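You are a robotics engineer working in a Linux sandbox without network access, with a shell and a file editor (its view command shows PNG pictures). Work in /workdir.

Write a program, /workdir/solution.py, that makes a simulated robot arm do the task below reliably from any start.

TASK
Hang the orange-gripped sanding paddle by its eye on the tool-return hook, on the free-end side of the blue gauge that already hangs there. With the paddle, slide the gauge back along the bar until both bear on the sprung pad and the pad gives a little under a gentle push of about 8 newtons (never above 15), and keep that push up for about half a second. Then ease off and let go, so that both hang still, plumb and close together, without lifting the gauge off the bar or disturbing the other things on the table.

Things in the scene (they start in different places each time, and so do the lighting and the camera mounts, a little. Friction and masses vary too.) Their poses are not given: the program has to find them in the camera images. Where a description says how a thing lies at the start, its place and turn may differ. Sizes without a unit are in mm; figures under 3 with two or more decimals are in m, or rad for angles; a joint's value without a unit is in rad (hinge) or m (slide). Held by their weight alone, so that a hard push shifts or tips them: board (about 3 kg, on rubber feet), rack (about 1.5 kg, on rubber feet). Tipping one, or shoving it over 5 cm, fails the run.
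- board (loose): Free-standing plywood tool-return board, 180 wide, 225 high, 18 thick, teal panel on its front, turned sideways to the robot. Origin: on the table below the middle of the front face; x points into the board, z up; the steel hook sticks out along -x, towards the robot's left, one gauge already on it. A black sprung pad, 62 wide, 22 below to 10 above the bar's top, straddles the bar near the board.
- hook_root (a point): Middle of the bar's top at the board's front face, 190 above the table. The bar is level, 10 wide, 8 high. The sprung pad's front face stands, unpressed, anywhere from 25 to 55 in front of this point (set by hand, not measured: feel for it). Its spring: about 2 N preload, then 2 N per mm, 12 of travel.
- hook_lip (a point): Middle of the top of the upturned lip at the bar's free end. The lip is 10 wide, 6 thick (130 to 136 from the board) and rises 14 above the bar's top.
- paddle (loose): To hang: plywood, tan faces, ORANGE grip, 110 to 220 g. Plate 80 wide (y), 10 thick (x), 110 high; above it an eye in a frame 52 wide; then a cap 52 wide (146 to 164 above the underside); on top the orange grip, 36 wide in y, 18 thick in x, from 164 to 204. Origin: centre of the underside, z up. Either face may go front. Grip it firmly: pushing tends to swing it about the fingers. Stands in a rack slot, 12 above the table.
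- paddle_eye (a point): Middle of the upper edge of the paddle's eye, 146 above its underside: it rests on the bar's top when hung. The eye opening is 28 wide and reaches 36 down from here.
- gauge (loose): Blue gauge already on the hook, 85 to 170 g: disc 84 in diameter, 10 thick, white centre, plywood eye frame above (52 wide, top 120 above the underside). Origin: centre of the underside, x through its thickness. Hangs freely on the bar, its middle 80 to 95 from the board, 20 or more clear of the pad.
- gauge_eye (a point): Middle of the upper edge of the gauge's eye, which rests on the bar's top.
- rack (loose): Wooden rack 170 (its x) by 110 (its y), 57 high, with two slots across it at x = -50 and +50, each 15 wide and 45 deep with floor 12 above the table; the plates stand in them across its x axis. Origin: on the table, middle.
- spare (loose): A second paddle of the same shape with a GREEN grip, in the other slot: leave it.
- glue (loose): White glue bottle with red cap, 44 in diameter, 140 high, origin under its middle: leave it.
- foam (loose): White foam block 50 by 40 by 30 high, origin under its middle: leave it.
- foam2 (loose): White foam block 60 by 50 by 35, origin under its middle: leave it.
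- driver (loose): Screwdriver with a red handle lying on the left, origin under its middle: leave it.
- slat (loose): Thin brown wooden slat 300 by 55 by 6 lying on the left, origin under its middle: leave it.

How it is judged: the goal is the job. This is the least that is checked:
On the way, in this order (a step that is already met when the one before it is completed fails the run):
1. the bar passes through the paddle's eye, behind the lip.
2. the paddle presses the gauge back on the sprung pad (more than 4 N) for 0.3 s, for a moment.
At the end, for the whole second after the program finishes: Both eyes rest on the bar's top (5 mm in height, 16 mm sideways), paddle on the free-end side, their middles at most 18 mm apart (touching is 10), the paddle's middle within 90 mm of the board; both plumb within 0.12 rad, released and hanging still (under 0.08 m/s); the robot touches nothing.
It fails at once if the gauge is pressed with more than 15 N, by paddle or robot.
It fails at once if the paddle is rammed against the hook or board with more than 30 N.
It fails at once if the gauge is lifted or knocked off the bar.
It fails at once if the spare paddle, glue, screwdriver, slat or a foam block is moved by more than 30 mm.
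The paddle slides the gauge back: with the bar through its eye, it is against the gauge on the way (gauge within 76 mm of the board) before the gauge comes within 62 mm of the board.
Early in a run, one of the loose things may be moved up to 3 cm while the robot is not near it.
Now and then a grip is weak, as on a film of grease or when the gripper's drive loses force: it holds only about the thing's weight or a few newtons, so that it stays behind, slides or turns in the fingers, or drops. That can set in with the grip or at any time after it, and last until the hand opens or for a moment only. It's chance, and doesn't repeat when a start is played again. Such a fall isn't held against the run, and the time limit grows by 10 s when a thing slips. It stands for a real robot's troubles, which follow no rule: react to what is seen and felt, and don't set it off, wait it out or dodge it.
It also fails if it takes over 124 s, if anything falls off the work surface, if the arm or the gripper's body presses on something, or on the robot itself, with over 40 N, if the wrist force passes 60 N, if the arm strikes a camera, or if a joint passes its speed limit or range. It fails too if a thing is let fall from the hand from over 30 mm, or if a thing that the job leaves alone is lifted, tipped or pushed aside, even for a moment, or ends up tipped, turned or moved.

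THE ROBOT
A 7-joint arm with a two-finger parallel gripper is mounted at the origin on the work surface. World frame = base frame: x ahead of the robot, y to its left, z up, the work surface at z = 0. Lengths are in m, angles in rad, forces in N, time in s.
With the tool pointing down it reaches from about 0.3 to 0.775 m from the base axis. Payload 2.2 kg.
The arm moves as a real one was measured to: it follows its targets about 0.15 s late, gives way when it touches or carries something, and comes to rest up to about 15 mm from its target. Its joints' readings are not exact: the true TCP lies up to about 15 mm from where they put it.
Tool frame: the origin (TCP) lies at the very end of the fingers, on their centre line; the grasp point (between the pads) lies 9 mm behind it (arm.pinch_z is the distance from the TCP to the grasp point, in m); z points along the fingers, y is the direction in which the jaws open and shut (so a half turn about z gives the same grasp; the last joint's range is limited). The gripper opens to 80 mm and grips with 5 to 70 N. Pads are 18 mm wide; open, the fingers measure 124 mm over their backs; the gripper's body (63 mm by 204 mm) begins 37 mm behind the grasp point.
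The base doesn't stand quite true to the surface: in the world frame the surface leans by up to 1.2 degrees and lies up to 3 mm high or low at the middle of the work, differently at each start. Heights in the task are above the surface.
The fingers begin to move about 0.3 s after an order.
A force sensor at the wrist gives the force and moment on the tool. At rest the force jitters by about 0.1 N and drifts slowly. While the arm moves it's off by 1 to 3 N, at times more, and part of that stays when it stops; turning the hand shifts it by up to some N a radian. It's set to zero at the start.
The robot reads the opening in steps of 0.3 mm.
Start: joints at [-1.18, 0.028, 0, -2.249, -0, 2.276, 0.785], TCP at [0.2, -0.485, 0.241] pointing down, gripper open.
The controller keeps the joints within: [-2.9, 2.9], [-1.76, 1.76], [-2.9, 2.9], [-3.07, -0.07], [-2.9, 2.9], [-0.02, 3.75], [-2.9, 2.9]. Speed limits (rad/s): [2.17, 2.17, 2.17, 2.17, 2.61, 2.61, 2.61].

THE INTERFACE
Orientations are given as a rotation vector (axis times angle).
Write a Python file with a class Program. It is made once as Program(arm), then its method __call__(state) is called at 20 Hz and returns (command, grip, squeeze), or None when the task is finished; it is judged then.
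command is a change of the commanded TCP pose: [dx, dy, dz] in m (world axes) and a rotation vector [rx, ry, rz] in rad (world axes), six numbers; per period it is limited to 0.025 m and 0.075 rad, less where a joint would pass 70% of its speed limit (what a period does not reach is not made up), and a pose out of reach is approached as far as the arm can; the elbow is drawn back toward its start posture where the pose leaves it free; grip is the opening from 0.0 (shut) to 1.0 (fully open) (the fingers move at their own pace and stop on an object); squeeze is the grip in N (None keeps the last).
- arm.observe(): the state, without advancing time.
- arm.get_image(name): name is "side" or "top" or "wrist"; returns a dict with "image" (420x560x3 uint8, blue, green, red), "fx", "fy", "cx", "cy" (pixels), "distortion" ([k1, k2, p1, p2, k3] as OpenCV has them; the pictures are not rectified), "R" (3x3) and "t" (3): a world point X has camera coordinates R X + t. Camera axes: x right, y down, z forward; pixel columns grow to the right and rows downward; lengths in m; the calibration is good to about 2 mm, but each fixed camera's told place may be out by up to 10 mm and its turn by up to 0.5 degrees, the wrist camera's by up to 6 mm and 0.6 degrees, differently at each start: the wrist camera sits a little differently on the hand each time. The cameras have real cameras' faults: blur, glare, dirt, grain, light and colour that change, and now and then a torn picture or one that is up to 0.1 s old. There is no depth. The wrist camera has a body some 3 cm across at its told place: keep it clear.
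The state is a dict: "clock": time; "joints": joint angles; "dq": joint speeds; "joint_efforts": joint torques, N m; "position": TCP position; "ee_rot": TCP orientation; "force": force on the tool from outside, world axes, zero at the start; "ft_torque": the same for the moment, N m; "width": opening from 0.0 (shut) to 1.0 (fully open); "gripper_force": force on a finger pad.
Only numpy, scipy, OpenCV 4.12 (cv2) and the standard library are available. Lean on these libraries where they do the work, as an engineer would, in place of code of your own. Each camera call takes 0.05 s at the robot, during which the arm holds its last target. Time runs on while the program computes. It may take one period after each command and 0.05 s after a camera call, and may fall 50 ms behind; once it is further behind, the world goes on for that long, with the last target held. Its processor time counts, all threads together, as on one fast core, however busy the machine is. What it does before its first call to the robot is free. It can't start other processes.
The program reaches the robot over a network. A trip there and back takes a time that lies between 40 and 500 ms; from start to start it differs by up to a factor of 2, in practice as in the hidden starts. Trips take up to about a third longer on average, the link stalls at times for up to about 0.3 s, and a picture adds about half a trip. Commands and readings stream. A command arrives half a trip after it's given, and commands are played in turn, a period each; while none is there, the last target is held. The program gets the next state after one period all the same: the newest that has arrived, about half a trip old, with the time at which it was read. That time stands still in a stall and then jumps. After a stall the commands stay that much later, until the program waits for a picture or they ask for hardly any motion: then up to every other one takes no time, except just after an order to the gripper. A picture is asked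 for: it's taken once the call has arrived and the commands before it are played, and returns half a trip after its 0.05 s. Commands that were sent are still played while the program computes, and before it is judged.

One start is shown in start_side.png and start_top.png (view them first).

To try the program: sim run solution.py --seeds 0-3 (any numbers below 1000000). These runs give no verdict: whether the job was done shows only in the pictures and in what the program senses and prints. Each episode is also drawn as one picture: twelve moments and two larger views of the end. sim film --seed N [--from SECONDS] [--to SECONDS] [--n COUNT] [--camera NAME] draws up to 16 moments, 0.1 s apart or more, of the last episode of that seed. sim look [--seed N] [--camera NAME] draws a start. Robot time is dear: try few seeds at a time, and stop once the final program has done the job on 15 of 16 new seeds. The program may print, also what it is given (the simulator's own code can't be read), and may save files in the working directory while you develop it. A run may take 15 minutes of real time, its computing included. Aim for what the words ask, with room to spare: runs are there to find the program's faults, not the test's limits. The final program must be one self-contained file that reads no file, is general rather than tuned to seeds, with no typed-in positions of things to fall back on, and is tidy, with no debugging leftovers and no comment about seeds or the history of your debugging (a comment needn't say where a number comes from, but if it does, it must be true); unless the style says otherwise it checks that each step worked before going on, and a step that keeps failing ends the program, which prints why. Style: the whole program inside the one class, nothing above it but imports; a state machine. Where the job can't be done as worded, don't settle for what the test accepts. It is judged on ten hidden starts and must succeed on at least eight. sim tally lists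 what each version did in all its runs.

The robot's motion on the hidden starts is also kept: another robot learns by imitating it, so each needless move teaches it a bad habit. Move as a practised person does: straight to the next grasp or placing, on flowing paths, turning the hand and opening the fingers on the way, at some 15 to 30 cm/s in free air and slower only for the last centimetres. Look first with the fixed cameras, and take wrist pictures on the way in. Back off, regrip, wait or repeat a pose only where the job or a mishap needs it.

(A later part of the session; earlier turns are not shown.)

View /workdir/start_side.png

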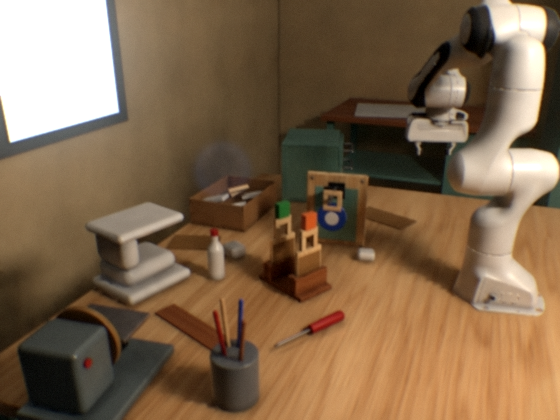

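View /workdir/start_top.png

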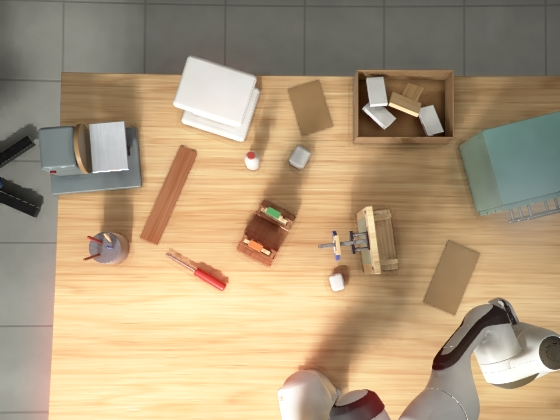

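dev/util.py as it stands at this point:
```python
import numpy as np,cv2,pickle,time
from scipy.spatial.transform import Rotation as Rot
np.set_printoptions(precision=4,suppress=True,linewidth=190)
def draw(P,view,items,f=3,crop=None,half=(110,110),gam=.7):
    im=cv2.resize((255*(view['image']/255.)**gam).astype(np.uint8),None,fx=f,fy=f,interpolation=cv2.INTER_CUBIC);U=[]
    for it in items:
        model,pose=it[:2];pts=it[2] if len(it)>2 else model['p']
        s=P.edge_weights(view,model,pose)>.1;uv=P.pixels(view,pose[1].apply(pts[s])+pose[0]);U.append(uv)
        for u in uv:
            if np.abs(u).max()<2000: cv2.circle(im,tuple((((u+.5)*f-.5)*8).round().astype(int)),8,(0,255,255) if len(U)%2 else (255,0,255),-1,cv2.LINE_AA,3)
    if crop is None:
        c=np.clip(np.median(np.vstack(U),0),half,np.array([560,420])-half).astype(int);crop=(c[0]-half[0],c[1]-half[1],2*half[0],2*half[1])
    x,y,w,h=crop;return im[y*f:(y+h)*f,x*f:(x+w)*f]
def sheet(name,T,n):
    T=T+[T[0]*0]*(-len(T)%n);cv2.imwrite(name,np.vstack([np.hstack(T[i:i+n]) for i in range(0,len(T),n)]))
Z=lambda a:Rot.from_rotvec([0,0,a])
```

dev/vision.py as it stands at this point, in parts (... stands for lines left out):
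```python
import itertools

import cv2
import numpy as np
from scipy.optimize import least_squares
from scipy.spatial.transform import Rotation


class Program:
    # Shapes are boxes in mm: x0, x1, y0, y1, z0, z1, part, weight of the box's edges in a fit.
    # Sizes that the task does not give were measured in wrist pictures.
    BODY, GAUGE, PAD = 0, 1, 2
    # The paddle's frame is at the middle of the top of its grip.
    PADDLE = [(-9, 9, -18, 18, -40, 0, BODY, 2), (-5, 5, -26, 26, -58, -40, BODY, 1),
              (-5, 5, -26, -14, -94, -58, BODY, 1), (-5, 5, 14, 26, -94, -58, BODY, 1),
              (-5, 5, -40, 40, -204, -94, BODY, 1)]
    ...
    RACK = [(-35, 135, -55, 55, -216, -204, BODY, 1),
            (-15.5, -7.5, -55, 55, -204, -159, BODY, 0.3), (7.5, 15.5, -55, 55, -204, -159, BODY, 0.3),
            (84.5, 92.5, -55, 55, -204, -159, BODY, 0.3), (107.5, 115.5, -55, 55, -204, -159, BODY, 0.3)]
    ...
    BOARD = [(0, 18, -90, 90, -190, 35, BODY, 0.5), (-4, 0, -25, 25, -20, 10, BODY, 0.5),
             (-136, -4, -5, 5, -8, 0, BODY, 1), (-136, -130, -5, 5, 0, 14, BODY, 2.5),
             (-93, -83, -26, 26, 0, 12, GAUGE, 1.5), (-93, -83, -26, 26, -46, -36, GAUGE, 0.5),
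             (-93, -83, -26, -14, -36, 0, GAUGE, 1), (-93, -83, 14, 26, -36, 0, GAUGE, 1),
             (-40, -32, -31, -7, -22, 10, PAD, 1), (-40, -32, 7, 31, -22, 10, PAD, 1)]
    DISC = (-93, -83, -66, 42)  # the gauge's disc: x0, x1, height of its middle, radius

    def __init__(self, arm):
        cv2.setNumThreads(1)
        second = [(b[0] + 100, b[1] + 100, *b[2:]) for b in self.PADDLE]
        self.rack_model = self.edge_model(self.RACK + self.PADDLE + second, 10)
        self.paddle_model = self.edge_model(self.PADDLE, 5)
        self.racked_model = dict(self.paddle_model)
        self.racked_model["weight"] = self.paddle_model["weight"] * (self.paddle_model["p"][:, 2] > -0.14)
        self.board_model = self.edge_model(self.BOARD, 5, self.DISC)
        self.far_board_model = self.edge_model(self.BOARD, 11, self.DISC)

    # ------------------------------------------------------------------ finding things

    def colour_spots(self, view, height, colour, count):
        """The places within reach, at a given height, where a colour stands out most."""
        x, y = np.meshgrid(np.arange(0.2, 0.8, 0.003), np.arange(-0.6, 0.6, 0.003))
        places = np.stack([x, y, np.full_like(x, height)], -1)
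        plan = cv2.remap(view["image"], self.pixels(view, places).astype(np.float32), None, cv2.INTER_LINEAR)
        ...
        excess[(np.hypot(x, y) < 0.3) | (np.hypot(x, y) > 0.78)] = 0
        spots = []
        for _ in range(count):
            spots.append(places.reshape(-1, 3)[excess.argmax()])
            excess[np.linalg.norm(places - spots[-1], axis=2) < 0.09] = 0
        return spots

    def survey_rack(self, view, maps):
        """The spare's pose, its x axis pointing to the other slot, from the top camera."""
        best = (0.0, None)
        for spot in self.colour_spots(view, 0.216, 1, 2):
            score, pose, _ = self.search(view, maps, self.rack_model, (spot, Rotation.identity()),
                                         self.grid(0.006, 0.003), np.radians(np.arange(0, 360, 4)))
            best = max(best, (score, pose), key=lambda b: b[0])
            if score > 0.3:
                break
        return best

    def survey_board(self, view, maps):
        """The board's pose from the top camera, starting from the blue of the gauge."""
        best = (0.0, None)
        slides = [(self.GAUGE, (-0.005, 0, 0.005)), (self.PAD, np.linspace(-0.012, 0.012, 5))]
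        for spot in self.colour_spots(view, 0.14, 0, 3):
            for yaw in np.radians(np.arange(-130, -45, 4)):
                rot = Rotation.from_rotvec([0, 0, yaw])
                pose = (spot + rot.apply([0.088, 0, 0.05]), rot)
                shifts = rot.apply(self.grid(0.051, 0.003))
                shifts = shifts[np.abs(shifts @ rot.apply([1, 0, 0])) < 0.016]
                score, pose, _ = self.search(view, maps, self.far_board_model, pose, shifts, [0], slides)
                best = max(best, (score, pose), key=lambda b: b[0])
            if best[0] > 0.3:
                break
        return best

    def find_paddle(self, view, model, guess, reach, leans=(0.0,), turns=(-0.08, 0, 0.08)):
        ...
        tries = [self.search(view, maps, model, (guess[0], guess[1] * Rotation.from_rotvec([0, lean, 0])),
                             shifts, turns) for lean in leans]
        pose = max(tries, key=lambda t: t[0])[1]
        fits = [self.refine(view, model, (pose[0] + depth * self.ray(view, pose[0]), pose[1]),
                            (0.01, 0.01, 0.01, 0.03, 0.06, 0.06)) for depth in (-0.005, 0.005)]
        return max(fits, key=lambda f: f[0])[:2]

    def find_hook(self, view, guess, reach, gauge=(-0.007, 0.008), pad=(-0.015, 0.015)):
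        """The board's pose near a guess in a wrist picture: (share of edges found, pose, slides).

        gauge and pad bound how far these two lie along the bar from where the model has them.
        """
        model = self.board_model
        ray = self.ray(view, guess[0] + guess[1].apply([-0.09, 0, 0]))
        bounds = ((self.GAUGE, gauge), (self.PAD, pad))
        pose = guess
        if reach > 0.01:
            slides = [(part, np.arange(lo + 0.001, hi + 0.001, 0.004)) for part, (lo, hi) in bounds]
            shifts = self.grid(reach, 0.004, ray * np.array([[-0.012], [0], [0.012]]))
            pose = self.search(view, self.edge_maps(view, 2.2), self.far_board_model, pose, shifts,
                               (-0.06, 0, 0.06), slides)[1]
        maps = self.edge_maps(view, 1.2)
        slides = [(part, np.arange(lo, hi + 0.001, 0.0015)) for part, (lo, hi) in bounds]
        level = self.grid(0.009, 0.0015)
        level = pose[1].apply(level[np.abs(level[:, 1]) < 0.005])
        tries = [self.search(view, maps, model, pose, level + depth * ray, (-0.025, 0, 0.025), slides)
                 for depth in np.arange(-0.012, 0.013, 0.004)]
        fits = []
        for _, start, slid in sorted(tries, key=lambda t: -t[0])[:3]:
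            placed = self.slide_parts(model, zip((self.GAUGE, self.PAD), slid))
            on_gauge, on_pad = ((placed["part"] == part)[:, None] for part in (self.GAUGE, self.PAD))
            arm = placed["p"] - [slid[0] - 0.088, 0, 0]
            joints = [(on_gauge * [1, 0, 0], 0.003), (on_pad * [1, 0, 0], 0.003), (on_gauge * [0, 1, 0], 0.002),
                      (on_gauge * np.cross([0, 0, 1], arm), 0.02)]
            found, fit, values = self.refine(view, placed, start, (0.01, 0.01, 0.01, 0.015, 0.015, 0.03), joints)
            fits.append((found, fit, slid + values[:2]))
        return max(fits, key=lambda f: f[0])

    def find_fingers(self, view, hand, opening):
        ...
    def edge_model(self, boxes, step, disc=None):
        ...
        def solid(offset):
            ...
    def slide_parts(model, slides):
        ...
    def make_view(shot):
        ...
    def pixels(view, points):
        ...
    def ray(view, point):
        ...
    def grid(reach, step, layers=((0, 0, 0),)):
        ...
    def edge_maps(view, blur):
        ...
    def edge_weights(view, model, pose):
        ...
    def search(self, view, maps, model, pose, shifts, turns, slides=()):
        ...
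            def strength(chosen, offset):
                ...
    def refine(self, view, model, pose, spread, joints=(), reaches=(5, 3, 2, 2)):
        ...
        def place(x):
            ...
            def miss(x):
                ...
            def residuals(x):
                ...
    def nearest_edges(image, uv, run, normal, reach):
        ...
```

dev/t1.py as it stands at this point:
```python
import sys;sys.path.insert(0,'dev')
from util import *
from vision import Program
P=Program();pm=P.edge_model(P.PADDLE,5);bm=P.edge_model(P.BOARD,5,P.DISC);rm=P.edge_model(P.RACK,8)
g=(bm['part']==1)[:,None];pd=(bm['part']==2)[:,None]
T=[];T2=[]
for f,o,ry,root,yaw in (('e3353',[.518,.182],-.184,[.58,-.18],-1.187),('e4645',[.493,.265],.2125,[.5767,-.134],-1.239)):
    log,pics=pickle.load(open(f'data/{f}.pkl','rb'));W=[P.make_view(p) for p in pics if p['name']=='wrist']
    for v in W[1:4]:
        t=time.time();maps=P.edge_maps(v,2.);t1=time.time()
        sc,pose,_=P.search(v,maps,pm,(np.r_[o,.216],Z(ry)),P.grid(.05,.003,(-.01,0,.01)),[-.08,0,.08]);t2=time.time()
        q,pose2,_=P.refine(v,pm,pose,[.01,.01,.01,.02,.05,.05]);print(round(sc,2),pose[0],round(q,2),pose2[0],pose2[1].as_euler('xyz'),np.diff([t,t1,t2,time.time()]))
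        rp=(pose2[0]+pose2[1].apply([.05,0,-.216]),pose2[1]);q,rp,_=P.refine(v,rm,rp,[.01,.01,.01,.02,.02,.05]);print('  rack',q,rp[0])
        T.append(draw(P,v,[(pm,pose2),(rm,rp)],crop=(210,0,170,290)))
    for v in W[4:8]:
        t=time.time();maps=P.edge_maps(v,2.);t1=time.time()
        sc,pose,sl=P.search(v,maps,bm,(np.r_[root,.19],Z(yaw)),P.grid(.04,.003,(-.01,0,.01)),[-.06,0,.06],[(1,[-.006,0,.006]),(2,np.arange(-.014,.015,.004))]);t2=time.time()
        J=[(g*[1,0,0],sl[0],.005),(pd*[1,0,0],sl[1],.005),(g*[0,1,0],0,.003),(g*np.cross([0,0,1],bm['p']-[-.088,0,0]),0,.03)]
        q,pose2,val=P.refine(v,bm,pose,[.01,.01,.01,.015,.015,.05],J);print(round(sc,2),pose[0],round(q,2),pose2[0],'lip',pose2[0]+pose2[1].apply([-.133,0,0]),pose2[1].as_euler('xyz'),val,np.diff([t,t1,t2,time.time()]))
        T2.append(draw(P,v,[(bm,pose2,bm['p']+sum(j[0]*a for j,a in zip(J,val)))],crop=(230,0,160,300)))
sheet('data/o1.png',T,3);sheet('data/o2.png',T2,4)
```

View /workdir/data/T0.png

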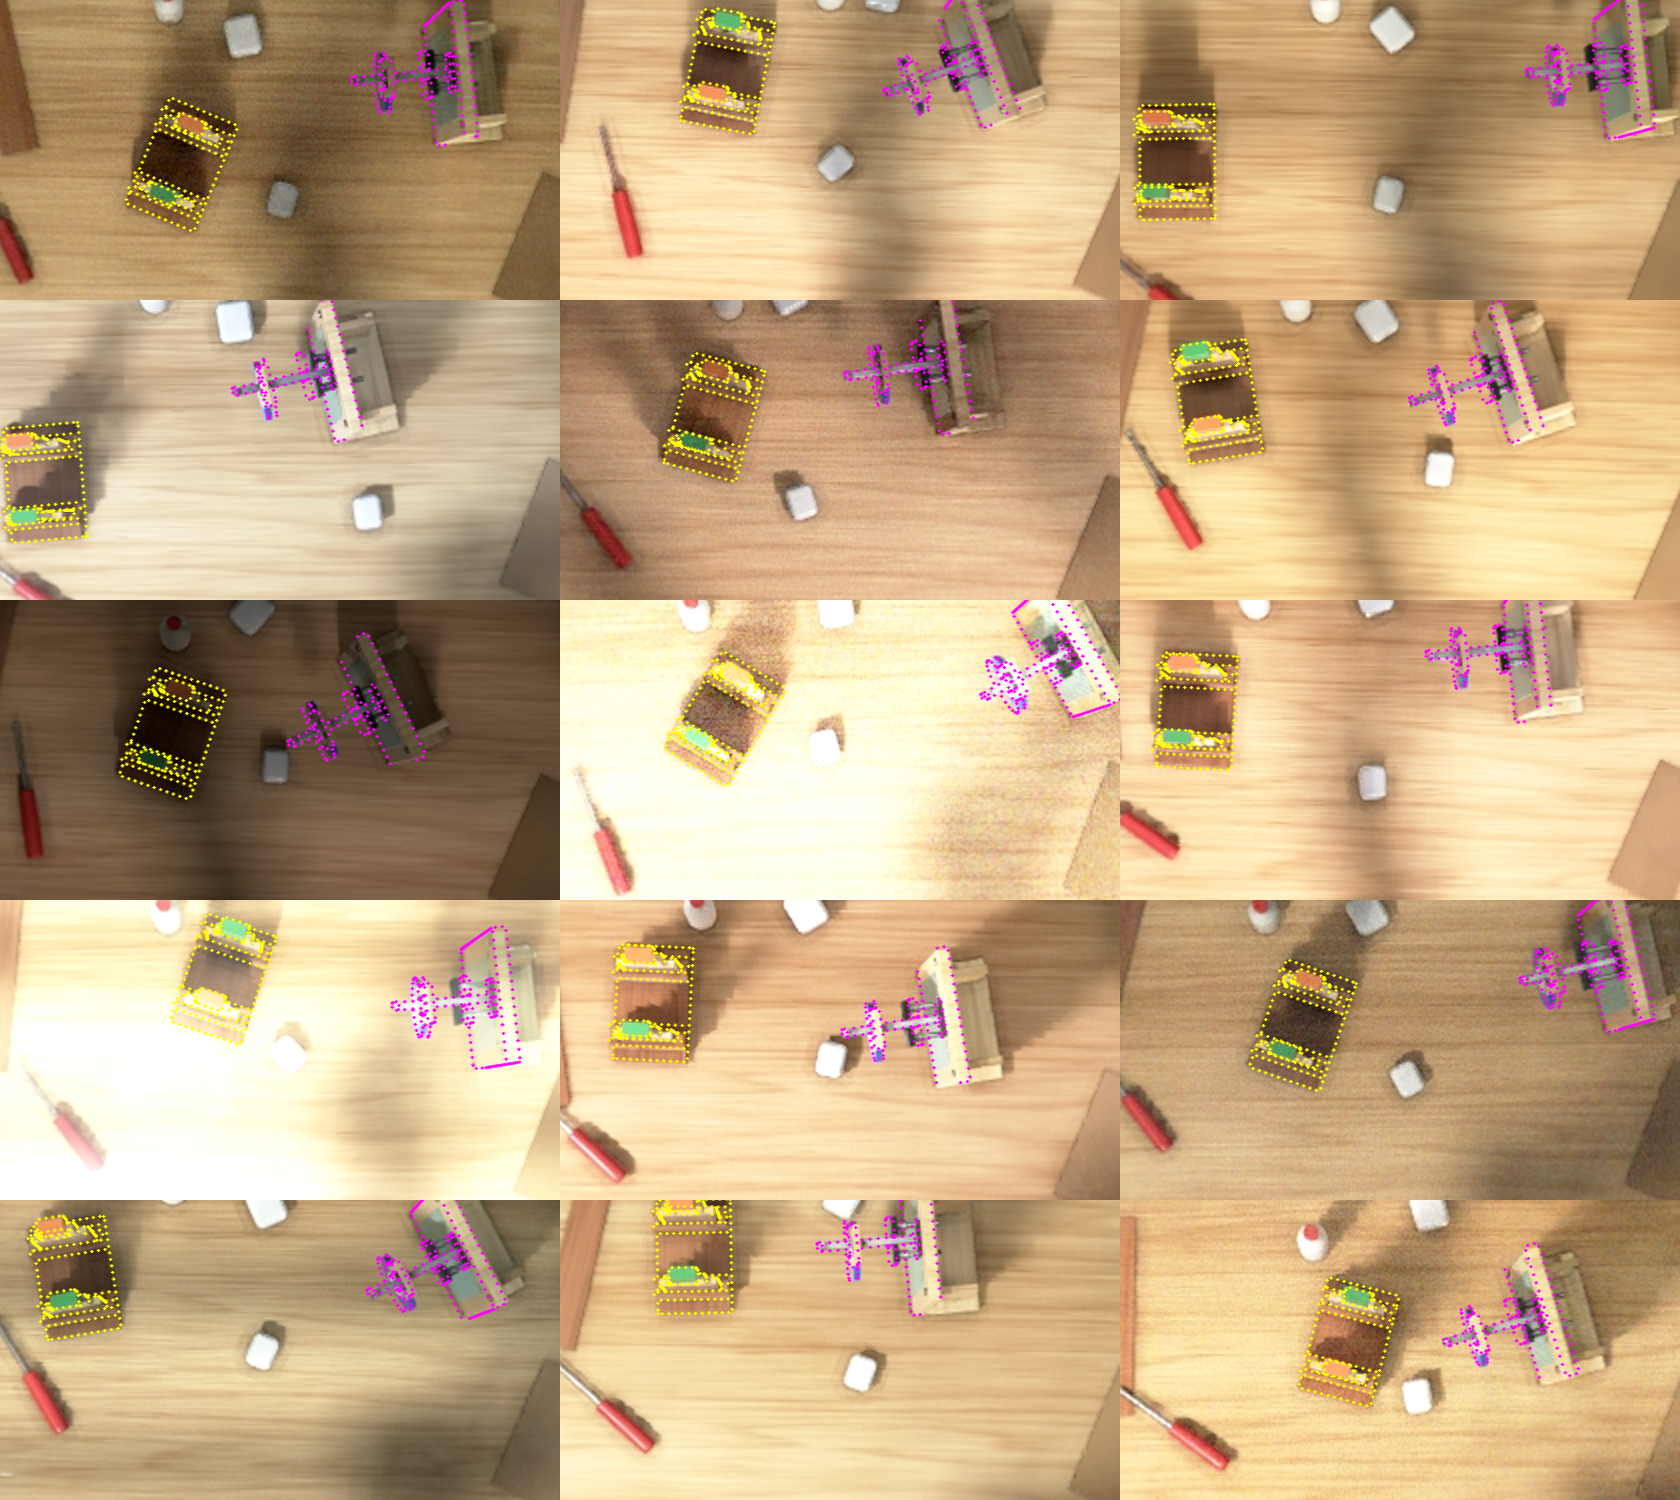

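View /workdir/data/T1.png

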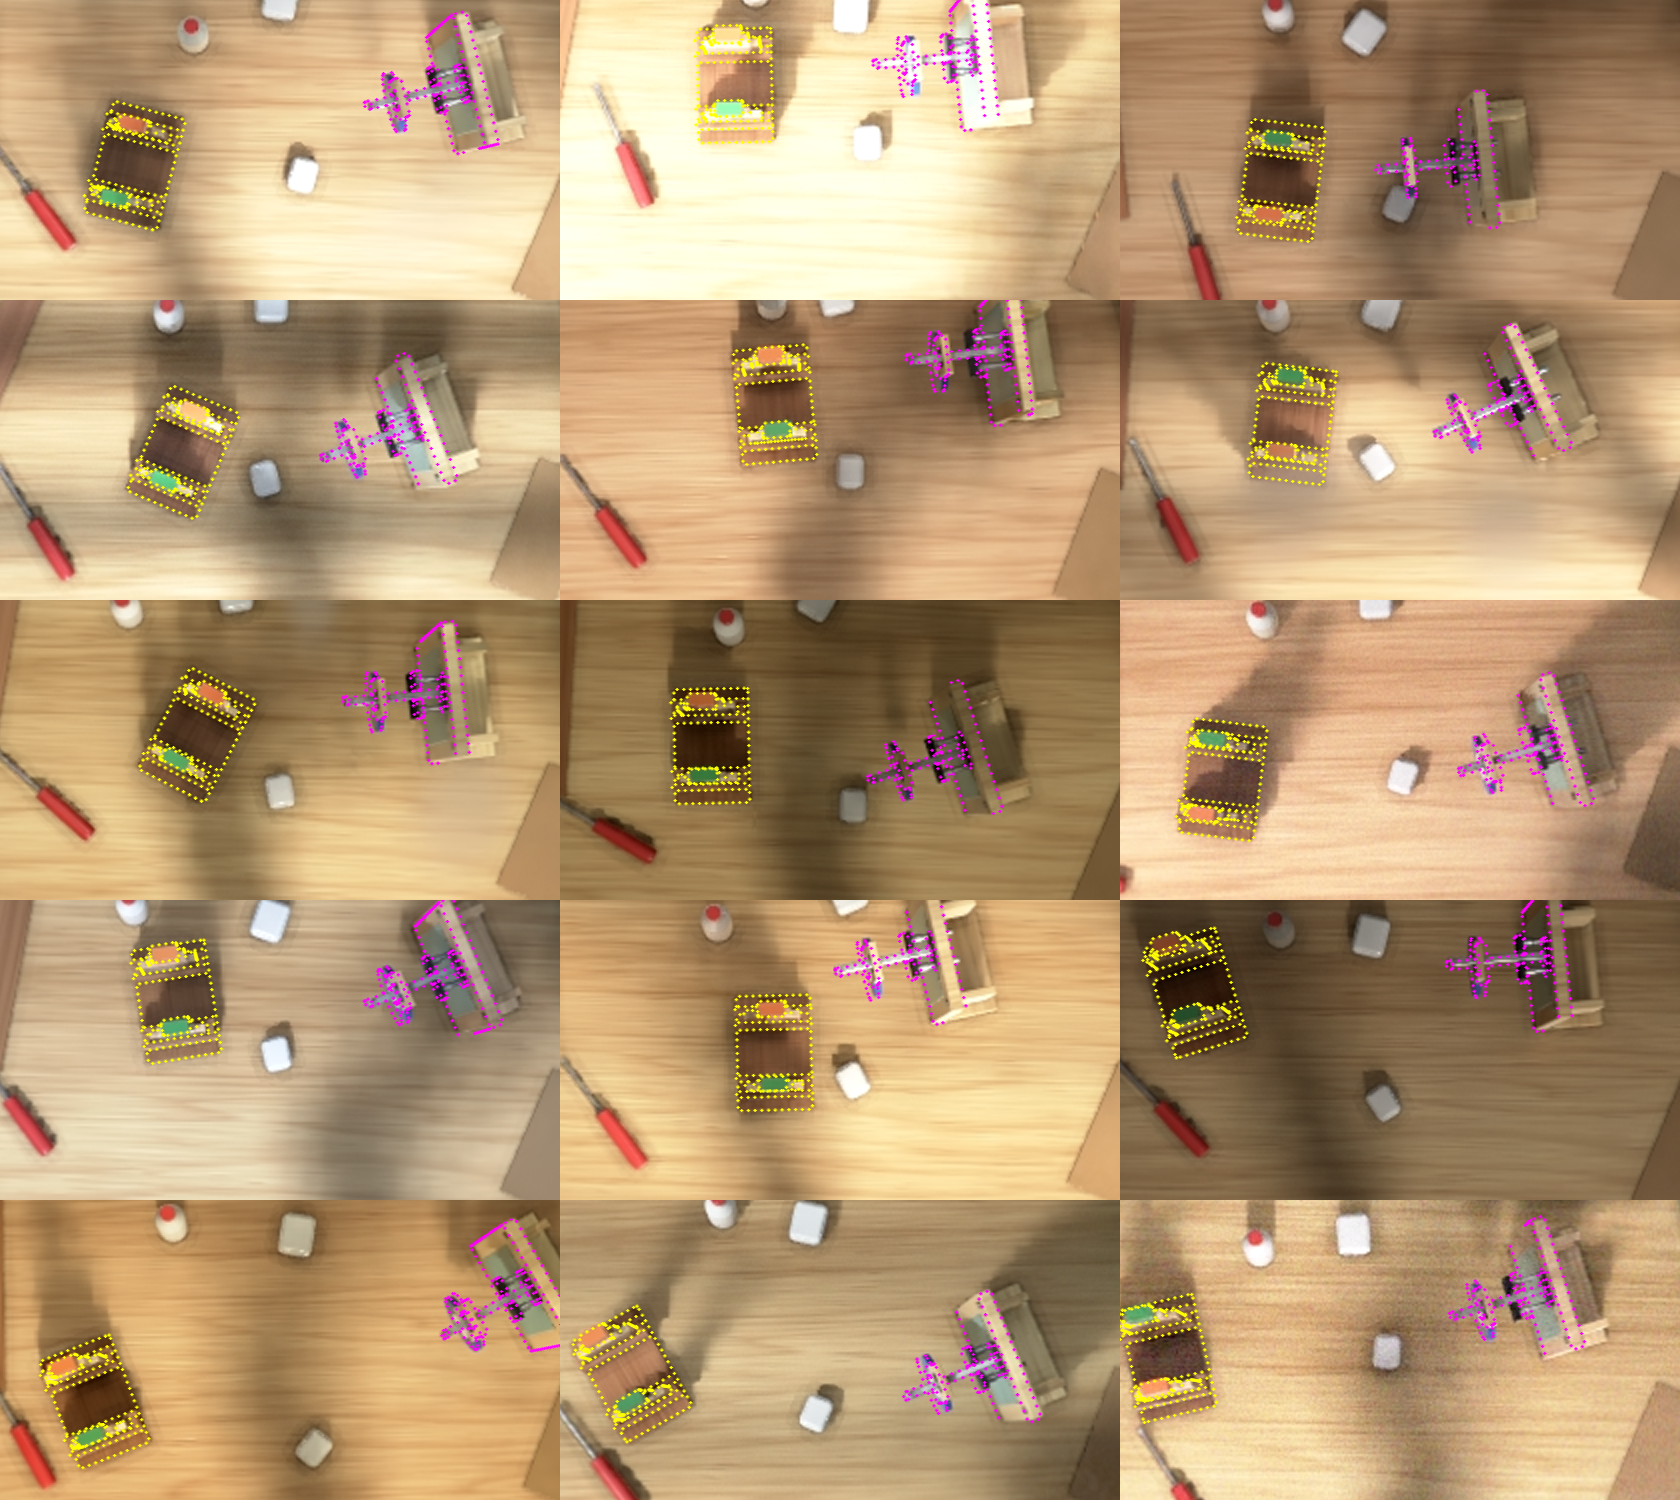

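```bash
cd /workdir; cat > dev/control.py <<'E'
    # Lengths below are in m, speeds in m/s, forces in N.
    PERIOD = 0.05
    FULL_OPENING = 0.080
    OPENING = 0.064          # leaves 14 mm on each side of the grip
    SQUEEZE = 70.0
    GRASP_DEPTH = 0.031      # of the TCP below the top of the grip
    EYE = 0.058              # of the eye's upper edge below the top of the grip
    LENGTH = 0.204           # of the paddle
    THREAD_GAP = 0.021       # from bar to the eye's upper edge with bar and lip centred in the eye
    SLIDE_GAP = 0.004        # the same while pushing
    BEFORE_LIP = -0.160      # places of the paddle's middle along the bar
    BEHIND_LIP = -0.120
    FIRST_PAD = -0.070       # the earliest and the latest at which the gauge can meet the pad
    LAST_PAD = -0.040
    PUSH = 8.0
    STIFFNESS = 500.0        # N/m, roughly, of arm and pad together
    LAG = 11                 # periods, roughly, from a command to the state that shows it
    TRIES = 4
    FLIP = Rotation.from_rotvec([np.pi, 0, 0])  # from the paddle's axes to those of the hand on it

    def __init__(self, arm):
        cv2.setNumThreads(1)
        self.arm = arm
        second = [(b[0] + 100, b[1] + 100, *b[2:]) for b in self.PADDLE]
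        self.rack_model = self.edge_model(self.RACK + self.PADDLE + second, 10)
        self.paddle_model = self.edge_model(self.PADDLE, 5)
        above_rack = self.paddle_model["p"][:, 2] > -0.14
        self.racked_model = dict(self.paddle_model, weight=self.paddle_model["weight"] * above_rack)
        self.board_model = self.edge_model(self.BOARD, 5, self.DISC)
        self.far_board_model = self.edge_model(self.BOARD, 11, self.DISC)

        # Poses are pairs (position, Rotation).
        self.paddle = self.spare = self.board = None
        self.held = None              # the paddle in the hand's frame, while it is gripped
        self.slides = None            # how far gauge and pad were seen from their places in the model
        self.mount_error = None       # of the wrist camera, in the hand's frame
        self.pushed = False
        self.opening = self.FULL_OPENING
        self.now = self.target = self.sent = None
        self.trim = np.zeros(6)
        self.trimming = True
        self.trail = collections.deque(maxlen=18)
        self.forces = collections.deque(maxlen=3)
        self.visits = collections.Counter()
        self.state = self.steps = None
        self.enter("survey")

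    # ------------------------------------------------------------------ the state machine
    # A state is a generator method: it sets self.target and self.opening, yields once per period
    # and returns the name of the next state, or None at the end.

    def __call__(self, state):
        self.now = state
        self.forces.append(state["force"])
        if self.target is None:
            self.target = self.sent = self.hand()
        if self.held is not None and self.width() < 0.028:
            self.enter(self.again("lost", "the paddle slipped out of the fingers"))
        while self.state is not None:
            try:
                next(self.steps)
                return self.command(), self.opening / self.FULL_OPENING, self.SQUEEZE
            except StopIteration as finished:
                self.enter(finished.value)
        return None

    def enter(self, name):
        self.state, self.trimming = name, True
        if name is not None:
            self.steps = getattr(self, name)()

    def again(self, name, why):
        """The state that makes up for a failed step, or None if that step keeps failing."""
        self.visits[why] += 1
        if self.visits[why] >= self.TRIES:
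            print(f"Giving up: {why}, {self.TRIES} times.")
            return None
        print(f"{self.now['clock']:.1f} s: {why}.")
        return name

    def survey(self):
        """Find rack and board with the top camera."""
        view = self.look("top")
        rack_score, self.spare = self.survey_rack(view)
        board_score, self.board = self.survey_board(view)
        yield
        if min(rack_score, board_score) < 0.27:
            return self.again("survey", "rack or board not found from above")
        place, rot = self.compose(self.spare, ([0.1, 0, 0], Rotation.identity()))
        if rot.apply([1, 0, 0])[0] < 0:
            rot = rot * Rotation.from_rotvec([0, 0, np.pi])
        self.paddle = (place, rot)
        return "reach"

    def reach(self):
        """Pass over the board to just above the paddle, turning and shaping the hand on the way."""
        self.opening = self.OPENING
        goal = self.hand_over(self.paddle, 0.065)
        via = []
        if np.linalg.norm(goal[0] - self.target[0]) > 0.25:
            for share in (0.15, 0.6):
                point = (self.target[0] + share * (goal[0] - self.target[0]))[:2]
                via.append(np.r_[point * max(1, 0.42 / np.linalg.norm(point)), 0.325])
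        yield from self.glide(via, goal, 0.30)
        return "sight_paddle"

    def sight_paddle(self):
        """Fix the standing paddle's pose with the wrist camera."""
        yield from self.pause(0.25)
        view = self.look("wrist")
        found, pose = self.find_paddle(view, self.racked_model, self.paddle, 0.06)
        if found < 0.45 or not self.is_orange(view, pose):
            return self.again("sight_paddle", "the paddle is not seen in the rack")
        self.spare = (self.spare[0] + pose[0] - self.paddle[0], self.spare[1])
        self.paddle = pose
        return "grasp"

    def grasp(self):
        """Come down astride the grip and close on its narrow sides."""
        gripped = yield from self.take_hold()
        if not gripped:
            yield from self.let_go(self.hand_over(self.paddle, 0.065))
            return self.again("sight_paddle", "no firm hold on the paddle")
        return "carry"

    def carry(self):
        """Draw the paddle out of its slot and swing it round to a place high in front of the hook."""
        start = self.target[0]
        for underside in (0.165, 0.240):  # above the glue bottle, or above everything
            goal = self.hand_at_bar(-0.186, underside + self.LENGTH - self.EYE - 0.190)
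            corner = np.r_[start[:2], goal[0][2]]
            path = self.plan([corner, corner], goal, 0.25, turn=(0.3, 0.97), gentle_start=0.04)
            if self.is_clear(path):
                break
        yield from self.follow(path)
        return "sight_hook"

    def sight_hook(self):
        """Fix the hook's pose, and the paddle's in the hand, from above."""
        yield from self.pause(0.2)
        view = self.look("wrist")
        if not self.sight_held(view):
            return self.again("sight_hook", "the paddle is not made out in the hand")
        found, pose, slides = self.find_hook(view, self.board, 0.045)
        if found < 0.5:
            return self.again("sight_hook", "the hook is not seen")
        self.board, self.slides = pose, slides
        goal = self.hand_at_bar(self.BEFORE_LIP, self.THREAD_GAP)
        above = self.hand_at_bar(self.BEFORE_LIP - 0.012, self.THREAD_GAP + 0.05)[0]
        yield from self.glide([above], goal, 0.16, gentle_end=0.015)
        return "line_up"

    def line_up(self):
        """Measure eye and lip in one close picture, and bring the eye in line with the bar."""
        yield from self.pause(0.25)
        view = self.look("wrist")
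        near = [(s - 0.004, s + 0.004) for s in self.slides]
        found, pose, _ = self.find_hook(view, self.board, 0.0, *near)
        if found < 0.45 or not self.sight_held(view):
            return self.again("line_up", "eye and lip are not made out")
        self.board = pose
        if np.hypot(*(self.eye_on_bar()[1:] - [0, self.THREAD_GAP])) > 0.003:
            goal = self.hand_at_bar(self.BEFORE_LIP + 0.006, self.THREAD_GAP)
            yield from self.glide([], goal, 0.04)
            yield from self.settle(0.0025, self.board[1].apply([1, 0, 0]))
        return "thread"

    def thread(self):
        """Pass the eye over the lip, sink it to just above the bar and slide the gauge along."""
        self.rest_force = self.force()
        marks = [(self.BEFORE_LIP + 0.014, self.THREAD_GAP), (self.BEHIND_LIP - 0.008, self.THREAD_GAP),
                 (self.BEHIND_LIP + 0.002, self.THREAD_GAP), (self.BEHIND_LIP + 0.018, self.SLIDE_GAP),
                 (self.BEHIND_LIP + 0.028, self.SLIDE_GAP)]
        goal = self.hand_at_bar(self.FIRST_PAD - 0.008, self.SLIDE_GAP)
        path = self.plan([self.hand_at_bar(*m)[0] for m in marks], goal, 0.04, turn=(0, 0.2), end_speed=0.02)
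        if (yield from self.follow(path, limit=4.0)):
            return "push"
        yield from self.glide([], self.hand_at_bar(self.BEFORE_LIP, self.THREAD_GAP), 0.05)
        return self.again("line_up", "the paddle caught on the hook")

    def push(self):
        """Feel for the pad, build the push up, and keep it for a good half second."""
        lead = collections.deque([0.0], maxlen=self.LAG)
        kept_since = None
        for _ in range(240):
            force = self.push_force()
            self.trimming &= force < 2.0
            coming = force + self.STIFFNESS * sum(lead)  # once the commands under way are played
            lead.append(np.clip(0.2 * (self.PUSH - coming) / self.STIFFNESS, -0.002, 0.015 * self.PERIOD))
            self.nudge([lead[-1], 0, 0])
            if abs(force - self.PUSH) > 1.2:
                kept_since = None
            elif kept_since is None:
                kept_since = self.now["clock"]
            elif self.now["clock"] - kept_since > 0.3:  # easing off takes as long again to set in
                self.pushed = True
                print(f"Pushed with {force:.1f} N.")
                return "ease_off"
            if self.eye_on_bar()[0] > self.LAST_PAD + 0.012:
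                break
            yield
        return self.again("ease_off", "the push did not build up")

    def ease_off(self):
        """Back off until the pad is unloaded, and rest the eye on the bar."""
        self.trimming = False
        reached = self.eye_on_bar()[0]
        lead = collections.deque([0.0], maxlen=self.LAG)
        for _ in range(60):
            force = self.push_force()
            if force < 1.5 or self.eye_on_bar()[0] < reached - 0.006:
                break
            coming = force + self.STIFFNESS * sum(lead)
            lead.append(np.clip(-0.25 * coming / self.STIFFNESS, -0.025 * self.PERIOD, 0))
            self.nudge([lead[-1], 0, 0])
            yield
        hanging = self.force()[2]
        for _ in range(30):
            if self.force()[2] - hanging > 1.0:
                break
            self.nudge([0, 0, -0.010 * self.PERIOD])
            yield
        return "release"

    def release(self):
        """Open, rise clear of the grip and see how paddle and gauge hang."""
        self.paddle = self.compose(self.hand(), self.held)
        yield from self.let_go(self.hand_over(self.paddle, 0.035))
        yield from self.pause(0.25)
        view = self.look("wrist")
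        found, pose = self.find_paddle(view, self.paddle_model, self.paddle, 0.02)
        print("final", found, self.relative(self.board, self.compose(pose, ([0, 0, -self.EYE], Rotation.identity())))[0], (self.board[1].inv() * pose[1]).as_rotvec())
        return None

    def lost(self):
        self.held = None
        self.opening = self.OPENING
        yield from self.pause(1.0)
        self.look("wrist"); self.look("top"); self.look("side")
        return "reach"

    # ------------------------------------------------------------------ parts of states

    def take_hold(self):
        """Bring the open fingers round the grip and close them; tells whether they hold it."""
        self.rest_force = self.force()
        goal = self.hand_over(self.paddle, -self.GRASP_DEPTH)
        above = self.hand_over(self.paddle, 0.025)[0]
        path = self.plan([above], goal, 0.16, turn=(0, 0.6), gentle_end=0.02)
        if not (yield from self.follow(path, limit=6.0)):
            return False
        yield from self.settle(0.004, self.paddle[1].apply([0, 0, 1]))
        self.opening, self.trimming = 0.0, False
        for _ in range(45):
            yield
            if abs(self.width() - 0.036) < 0.003 and self.now["gripper_force"] > 0.6 * self.SQUEEZE:
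                self.held = self.relative(self.hand(), self.paddle)
                self.held[0][1] = 0.0  # the fingers centre it
                return True
        return False

    def let_go(self, goal):
        """Open the fingers and, once they are clear of the grip, move to a pose."""
        self.held, self.opening, self.trimming = None, self.OPENING, False
        for _ in range(40):
            if self.width() > 0.042:
                break
            yield
        self.trimming = True
        yield from self.glide([], goal, 0.15)

    def sight_held(self, view):
        """Measure how the paddle sits in the hand; tells whether it was made out."""
        guess = self.compose(self.hand(), self.held)
        found, pose = self.find_paddle(view, self.paddle_model, guess, 0.006, turns=(0,))
        if found < 0.45:
            return False
        self.held = self.relative(self.hand(), pose)
        return True

    def is_clear(self, path):
        """Whether the carried paddle keeps well away from the spare and the hook along a path."""
        across = np.outer(np.linspace(-1, 1, 9), [0, 1, 0])
        spare = self.spare[1].apply(0.026 * across) + self.spare[0]
        hook = self.board[1].apply(np.outer(np.linspace(-0.136, -0.08, 6), [1, 0, 0])) + self.board[0]
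        things = np.vstack([spare, hook])[:, :2]
        return all(cdist((rot.apply(0.04 * across) + place)[:, :2], things).min() > 0.04 for place, rot in path)

    def look(self, camera):
        """Take a picture. The wrist camera's told place is corrected by where it sees the fingers."""
        view = self.make_view(self.arm.get_image(camera))
        self.now = self.arm.observe()
        self.trail.extend([self.target] * self.trail.maxlen)
        if camera == "wrist":
            place, rot = self.hand()
            if self.mount_error is None and self.held is None:
                found, seen = self.find_fingers(view, (place, rot), self.width())
                if found > 0.3:
                    self.mount_error = rot.inv().apply(seen - place)
            if self.mount_error is not None:
                view["t"] = view["t"] + view["R"] @ rot.apply(self.mount_error)
        return view

    # ------------------------------------------------------------------ poses and readings

    @staticmethod
    def compose(a, b):
        return a[0] + a[1].apply(b[0]), a[1] * b[1]

    @staticmethod
    def relative(a, b):
        """Pose b in the frame of pose a."""
        return a[1].inv().apply(b[0] - a[0]), a[1].inv() * b[1]

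    def hand(self):
        return np.array(self.now["position"]), Rotation.from_rotvec(self.now["ee_rot"])

    def width(self):
        return self.now["width"] * self.FULL_OPENING

    def force(self):
        return np.mean(self.forces, axis=0)

    def push_force(self):
        return (self.rest_force - self.force()) @ self.board[1].apply([1, 0, 0])

    def hand_over(self, paddle, height):
        """The hand in line with a paddle, its TCP some way above the top of the grip."""
        return self.compose(paddle, ([0, 0, height], self.FLIP))

    def hand_at_bar(self, along, gap):
        """The hand's pose that holds the paddle plumb with its eye's upper edge above the bar's line."""
        paddle = self.compose(self.board, ([along, 0, gap + self.EYE], Rotation.identity()))
        return self.compose(paddle, self.relative(self.held, (np.zeros(3), Rotation.identity())))

    def eye_on_bar(self):
        """Where the upper edge of the held paddle's eye is, in the board's frame."""
        place, rot = self.relative(self.board, self.compose(self.hand(), self.held))
        return place + rot.apply([0, 0, -self.EYE])

    # ------------------------------------------------------------------ motion

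    def command(self):
        """The step to the target, with a trim that slowly takes out the arm's friction and sag."""
        self.trail.append(self.target)
        if self.trimming:
            place, rot = self.hand()
            played = list(self.trail)[:-5] or [self.target]
            nearest = min(played, key=lambda pose: np.linalg.norm(pose[0] - place))
            error = np.r_[nearest[0] - place, (nearest[1] * rot.inv()).as_rotvec()]
            if np.linalg.norm(self.target[0] - self.trail[0][0]) > 0.11:
                self.trim *= 0.9
            else:
                bound = np.repeat([0.006, 0.03], 3)
                self.trim = np.clip(self.trim + 0.06 * np.clip(error, -bound, bound), -2 * bound, 2 * bound)
        shift = self.target[0] + self.trim[:3] - self.sent[0]
        turn = (Rotation.from_rotvec(self.trim[3:]) * self.target[1] * self.sent[1].inv()).as_rotvec()
        shift *= 0.02 / max(0.02, np.linalg.norm(shift))
        turn *= 0.07 / max(0.07, np.linalg.norm(turn))
        self.sent = (self.sent[0] + shift, Rotation.from_rotvec(turn) * self.sent[1])
        return np.r_[shift, turn]

    def plan(self, via, goal, speed, turn=(0.0, 1.0), gentle_start=0.0, gentle_end=0.0, end_speed=0.0):
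        """One pose per period along a spline from the target, guided by via points, to a goal.

        The hand turns over the share of the way given by turn, and keeps to 7 cm/s over the
        gentle lengths at the two ends.
        """
        points = np.array([self.target[0], *via, goal[0]])
        degree = min(3, len(points) - 1)
        knots = np.r_[np.zeros(degree), np.linspace(0, 1, len(points) - degree + 1), np.ones(degree)]
        curve = BSpline(knots, points, degree)(np.linspace(0, 1, 200))
        steps = np.linalg.norm(np.diff(curve, axis=0), axis=1) + 1e-7
        way = np.r_[0, np.cumsum(steps)]
        share = np.clip((way / way[-1] - turn[0]) / (turn[1] - turn[0]), 0, 1)
        share = share * share * (3 - 2 * share)
        swing = (goal[1] * self.target[1].inv()).as_rotvec()
        pace = np.minimum(speed, 1.1 / (np.linalg.norm(swing) * np.gradient(share, way) + 1e-6))
        pace[(way < gentle_start) | (way > way[-1] - gentle_end)] = min(speed, 0.07)
        pace[0], pace[-1] = 0.0, end_speed
        pace = np.sqrt((pace ** 2 + 2 * 0.55 * np.abs(way[:, None] - way)).min(1))  # at most 0.55 m/s^2
        times = np.r_[0, np.cumsum(2 * steps / (pace[1:] + pace[:-1]))]
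        ticks = np.arange(1, np.ceil(times[-1] / self.PERIOD) + 1) * self.PERIOD
        places = np.stack([np.interp(ticks, times, c) for c in curve.T], 1)
        return [(place, Rotation.from_rotvec(swing * s) * self.target[1])
                for place, s in zip(places, np.interp(ticks, times, share))]

    def follow(self, path, limit=np.inf):
        """Play a path; stops, and returns False, if the force strays too far from self.rest_force."""
        for pose in path:
            if limit < np.inf and np.linalg.norm(self.force() - self.rest_force) > limit:
                self.target = self.hand()
                return False
            self.target = pose
            yield
        return True

    def glide(self, via, goal, speed, **options):
        yield from self.follow(self.plan(via, goal, speed, **options))

    def nudge(self, shift):
        """Move the target by a step given in the board's frame."""
        self.target = (self.target[0] + self.board[1].apply(shift), self.target[1])

    def pause(self, seconds):
        for _ in range(round(seconds / self.PERIOD)):
            yield

    def settle(self, tolerance, axis):
        """Give the trim a moment, if it needs one, to bring the hand onto a line through the target."""
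        for _ in range(30):
            if np.linalg.norm(np.cross(self.target[0] - self.hand()[0], axis)) < tolerance:
                return
            yield

E
python3 - <<'E'
v=open('dev/vision.py').read();c=open('dev/control.py').read()
a=v.index("    def __init__");b=v.index("    # ------------------------------------------------------------------ finding things")
s=v[:a]+c+v[b:]
s=s.replace("import itertools","import collections\nimport itertools").replace("from scipy.optimize import least_squares\n","from scipy.interpolate import BSpline\nfrom scipy.optimize import least_squares\nfrom scipy.spatial.distance import cdist\n")
s=s.replace("def survey_rack(self, view, maps)","def survey_rack(self, view)").replace("def survey_board(self, view, maps)","def survey_board(self, view)")
s=s.replace("        best = (0.0, None)\n","        maps, best = self.edge_maps(view, 1.0), (0.0, None)\n")
s=s.replace("    def find_hook(",'''    def is_orange(self, view, paddle):
        """Whether a paddle's grip is the orange one rather than the green one."""
        u, v = np.clip(self.pixels(view, paddle[0]), 3, np.array(view["image"].shape[1::-1]) - 4).astype(int)
        _, green, red = view["image"][v - 3:v + 4, u - 3:u + 4].mean((0, 1))
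        return red > green

    def find_hook(''')
open('solution.py','w').write(s)
E
cat > dev/tail.py <<'E'

import pickle, os, time
class Program(Base):
    def __init__(s, arm):
        s.log=[]; s.pics=[]; s.fits=[]; s.ev=[]
        super().__init__(arm)
    def enter(s,n):
        s.ev.append((s.now['clock'] if s.now else 0,n)); super().enter(n)
    def look(s,c):
        v=super().look(c); s.pics.append(dict(name=c,state=s.state,st=s.now,view={**{k:v[k] for k in 'Rtfc'},'image':v['image'].astype(np.uint8)},fits=[],board=s.board,paddle=s.paddle,held=s.held)); return v
    def find_paddle(s,v,m,g,*a,**k):
        r=super().find_paddle(v,m,g,*a,**k); s.pics[-1]['fits'].append(('paddle',r,g)); return r
    def find_hook(s,v,g,*a,**k):
        r=super().find_hook(v,g,*a,**k); s.pics[-1]['fits'].append(('hook',r,g)); return r
    def __call__(s,st):
        try: r=super().__call__(st)
        except Exception:
            import traceback; traceback.print_exc(); print(traceback.format_exc()); r=None
        s.log.append(dict(st=st,state=s.state,target=s.target,trim=s.trim.copy(),eye=s.eye_on_bar() if s.held is not None else None,board=s.board,rest=getattr(s,'rest_force',None),open=s.opening))
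        if r is None or (st['clock']>115 and len(s.log)%20==0):
            n='r%d'%os.getpid(); pickle.dump((s.log,s.pics,s.ev),open('/workdir/data/%s.pkl'%n,'wb'))
            print(n,' '.join('%s@%.1f'%(b,a) for a,b in s.ev)); print('mount',s.mount_error, 'fits',' '.join('%s%.2f'%(f[0][0],f[1][0]) for p in s.pics for f in p['fits']))
        return r
E
cat > dev/mk.sh <<'E'
sed 's/^class Program:/class Base:/' /workdir/solution.py | cat - /workdir/dev/tail.py > /workdir/dev/dbg.py
E
cat > dev/show.py <<'E'
import sys;sys.path[:0]=['dev','.']
from util import *
from solution import Program
P=Program(None)
log,pics,ev=pickle.load(open(f'data/{sys.argv[1]}.pkl','rb'));T=[]
for p in pics:
    v=p['view'];it=[]
    for k,r,g in p['fits']:
        print(p['state'],round(p['st']['clock'],1),k,round(r[0],2),r[1][0],r[1][1].as_euler('xyz'),'d',((r[1][0]-g[0])*1000).round(1),r[2:])
        if k=='paddle':
            h=P.relative((p['st']['position'],Rot.from_rotvec(p['st']['ee_rot'])),r[1]);print('     in hand',(h[0]*1000).round(1),(h[1]*P.FLIP).as_rotvec())
        it.append((P.paddle_model,r[1]) if k=='paddle' else (P.slide_parts(P.board_model,zip((1,2),r[2])),r[1]))
    if p['name']=='wrist':T.append(draw(P,v,it,f=2,crop=(170,0,240,400)))
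sheet('data/o1.png',T,4)
if len(sys.argv)>2:
  t0,t1,n=map(float,sys.argv[2:5])
  for l in log[::int(n)]:
    st=l['st']
    if not t0<=st['clock']<=t1:continue
    B=l['board'][1].inv()
    print('%.2f %-9s'%(st['clock'],l['state']),'z %.3f'%st['position'][2],'err',(B.apply(st['position']-l['target'][0])*1000).round(1),(B.apply((Rot.from_rotvec(st['ee_rot'])*l['target'][1].inv()).as_rotvec())*1000).round(),'trim',(B.apply(l['trim'][:3])*1000).round(1),'eye',None if l['eye'] is None else (l['eye']*1000).round(1),'F',B.apply(st['force']).round(1),'M',B.apply(st['ft_torque']).round(2),'w %.1f g %.0f'%(st['width']*80,st['gripper_force']))
E
sh dev/mk.sh; sim run dev/dbg.py --seeds 3
```

```text
seed 3: ran (23.56 s, 1.04 s of it while the program computed)
  peaks (forces smoothed over 0.04 s; joint_speed as a share of its limit): {'wrist_N': 7.75, 'joint_speed': 0.31}
  printed:
    Pushed with 7.1 N.
    final 0.644319455856443 [-0.06066285  0.00168598  0.00326395] [0.00346769 0.00732066 0.01146886]
    r7414 survey@0.0 reach@0.7 sight_paddle@3.8 grasp@4.5 carry@6.6 sight_hook@8.9 line_up@11.0 thread@13.5 push@15.6 ease_off@18.1 release@19.9 None@22.0
    mount [-0.0002402   0.00017739 -0.0011186 ] fits p0.81 p0.71 h0.79 h0.66 p0.50 p0.64
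seed 3 drawn, picture: /workdir/pics/film_5_3.png
1 run
```

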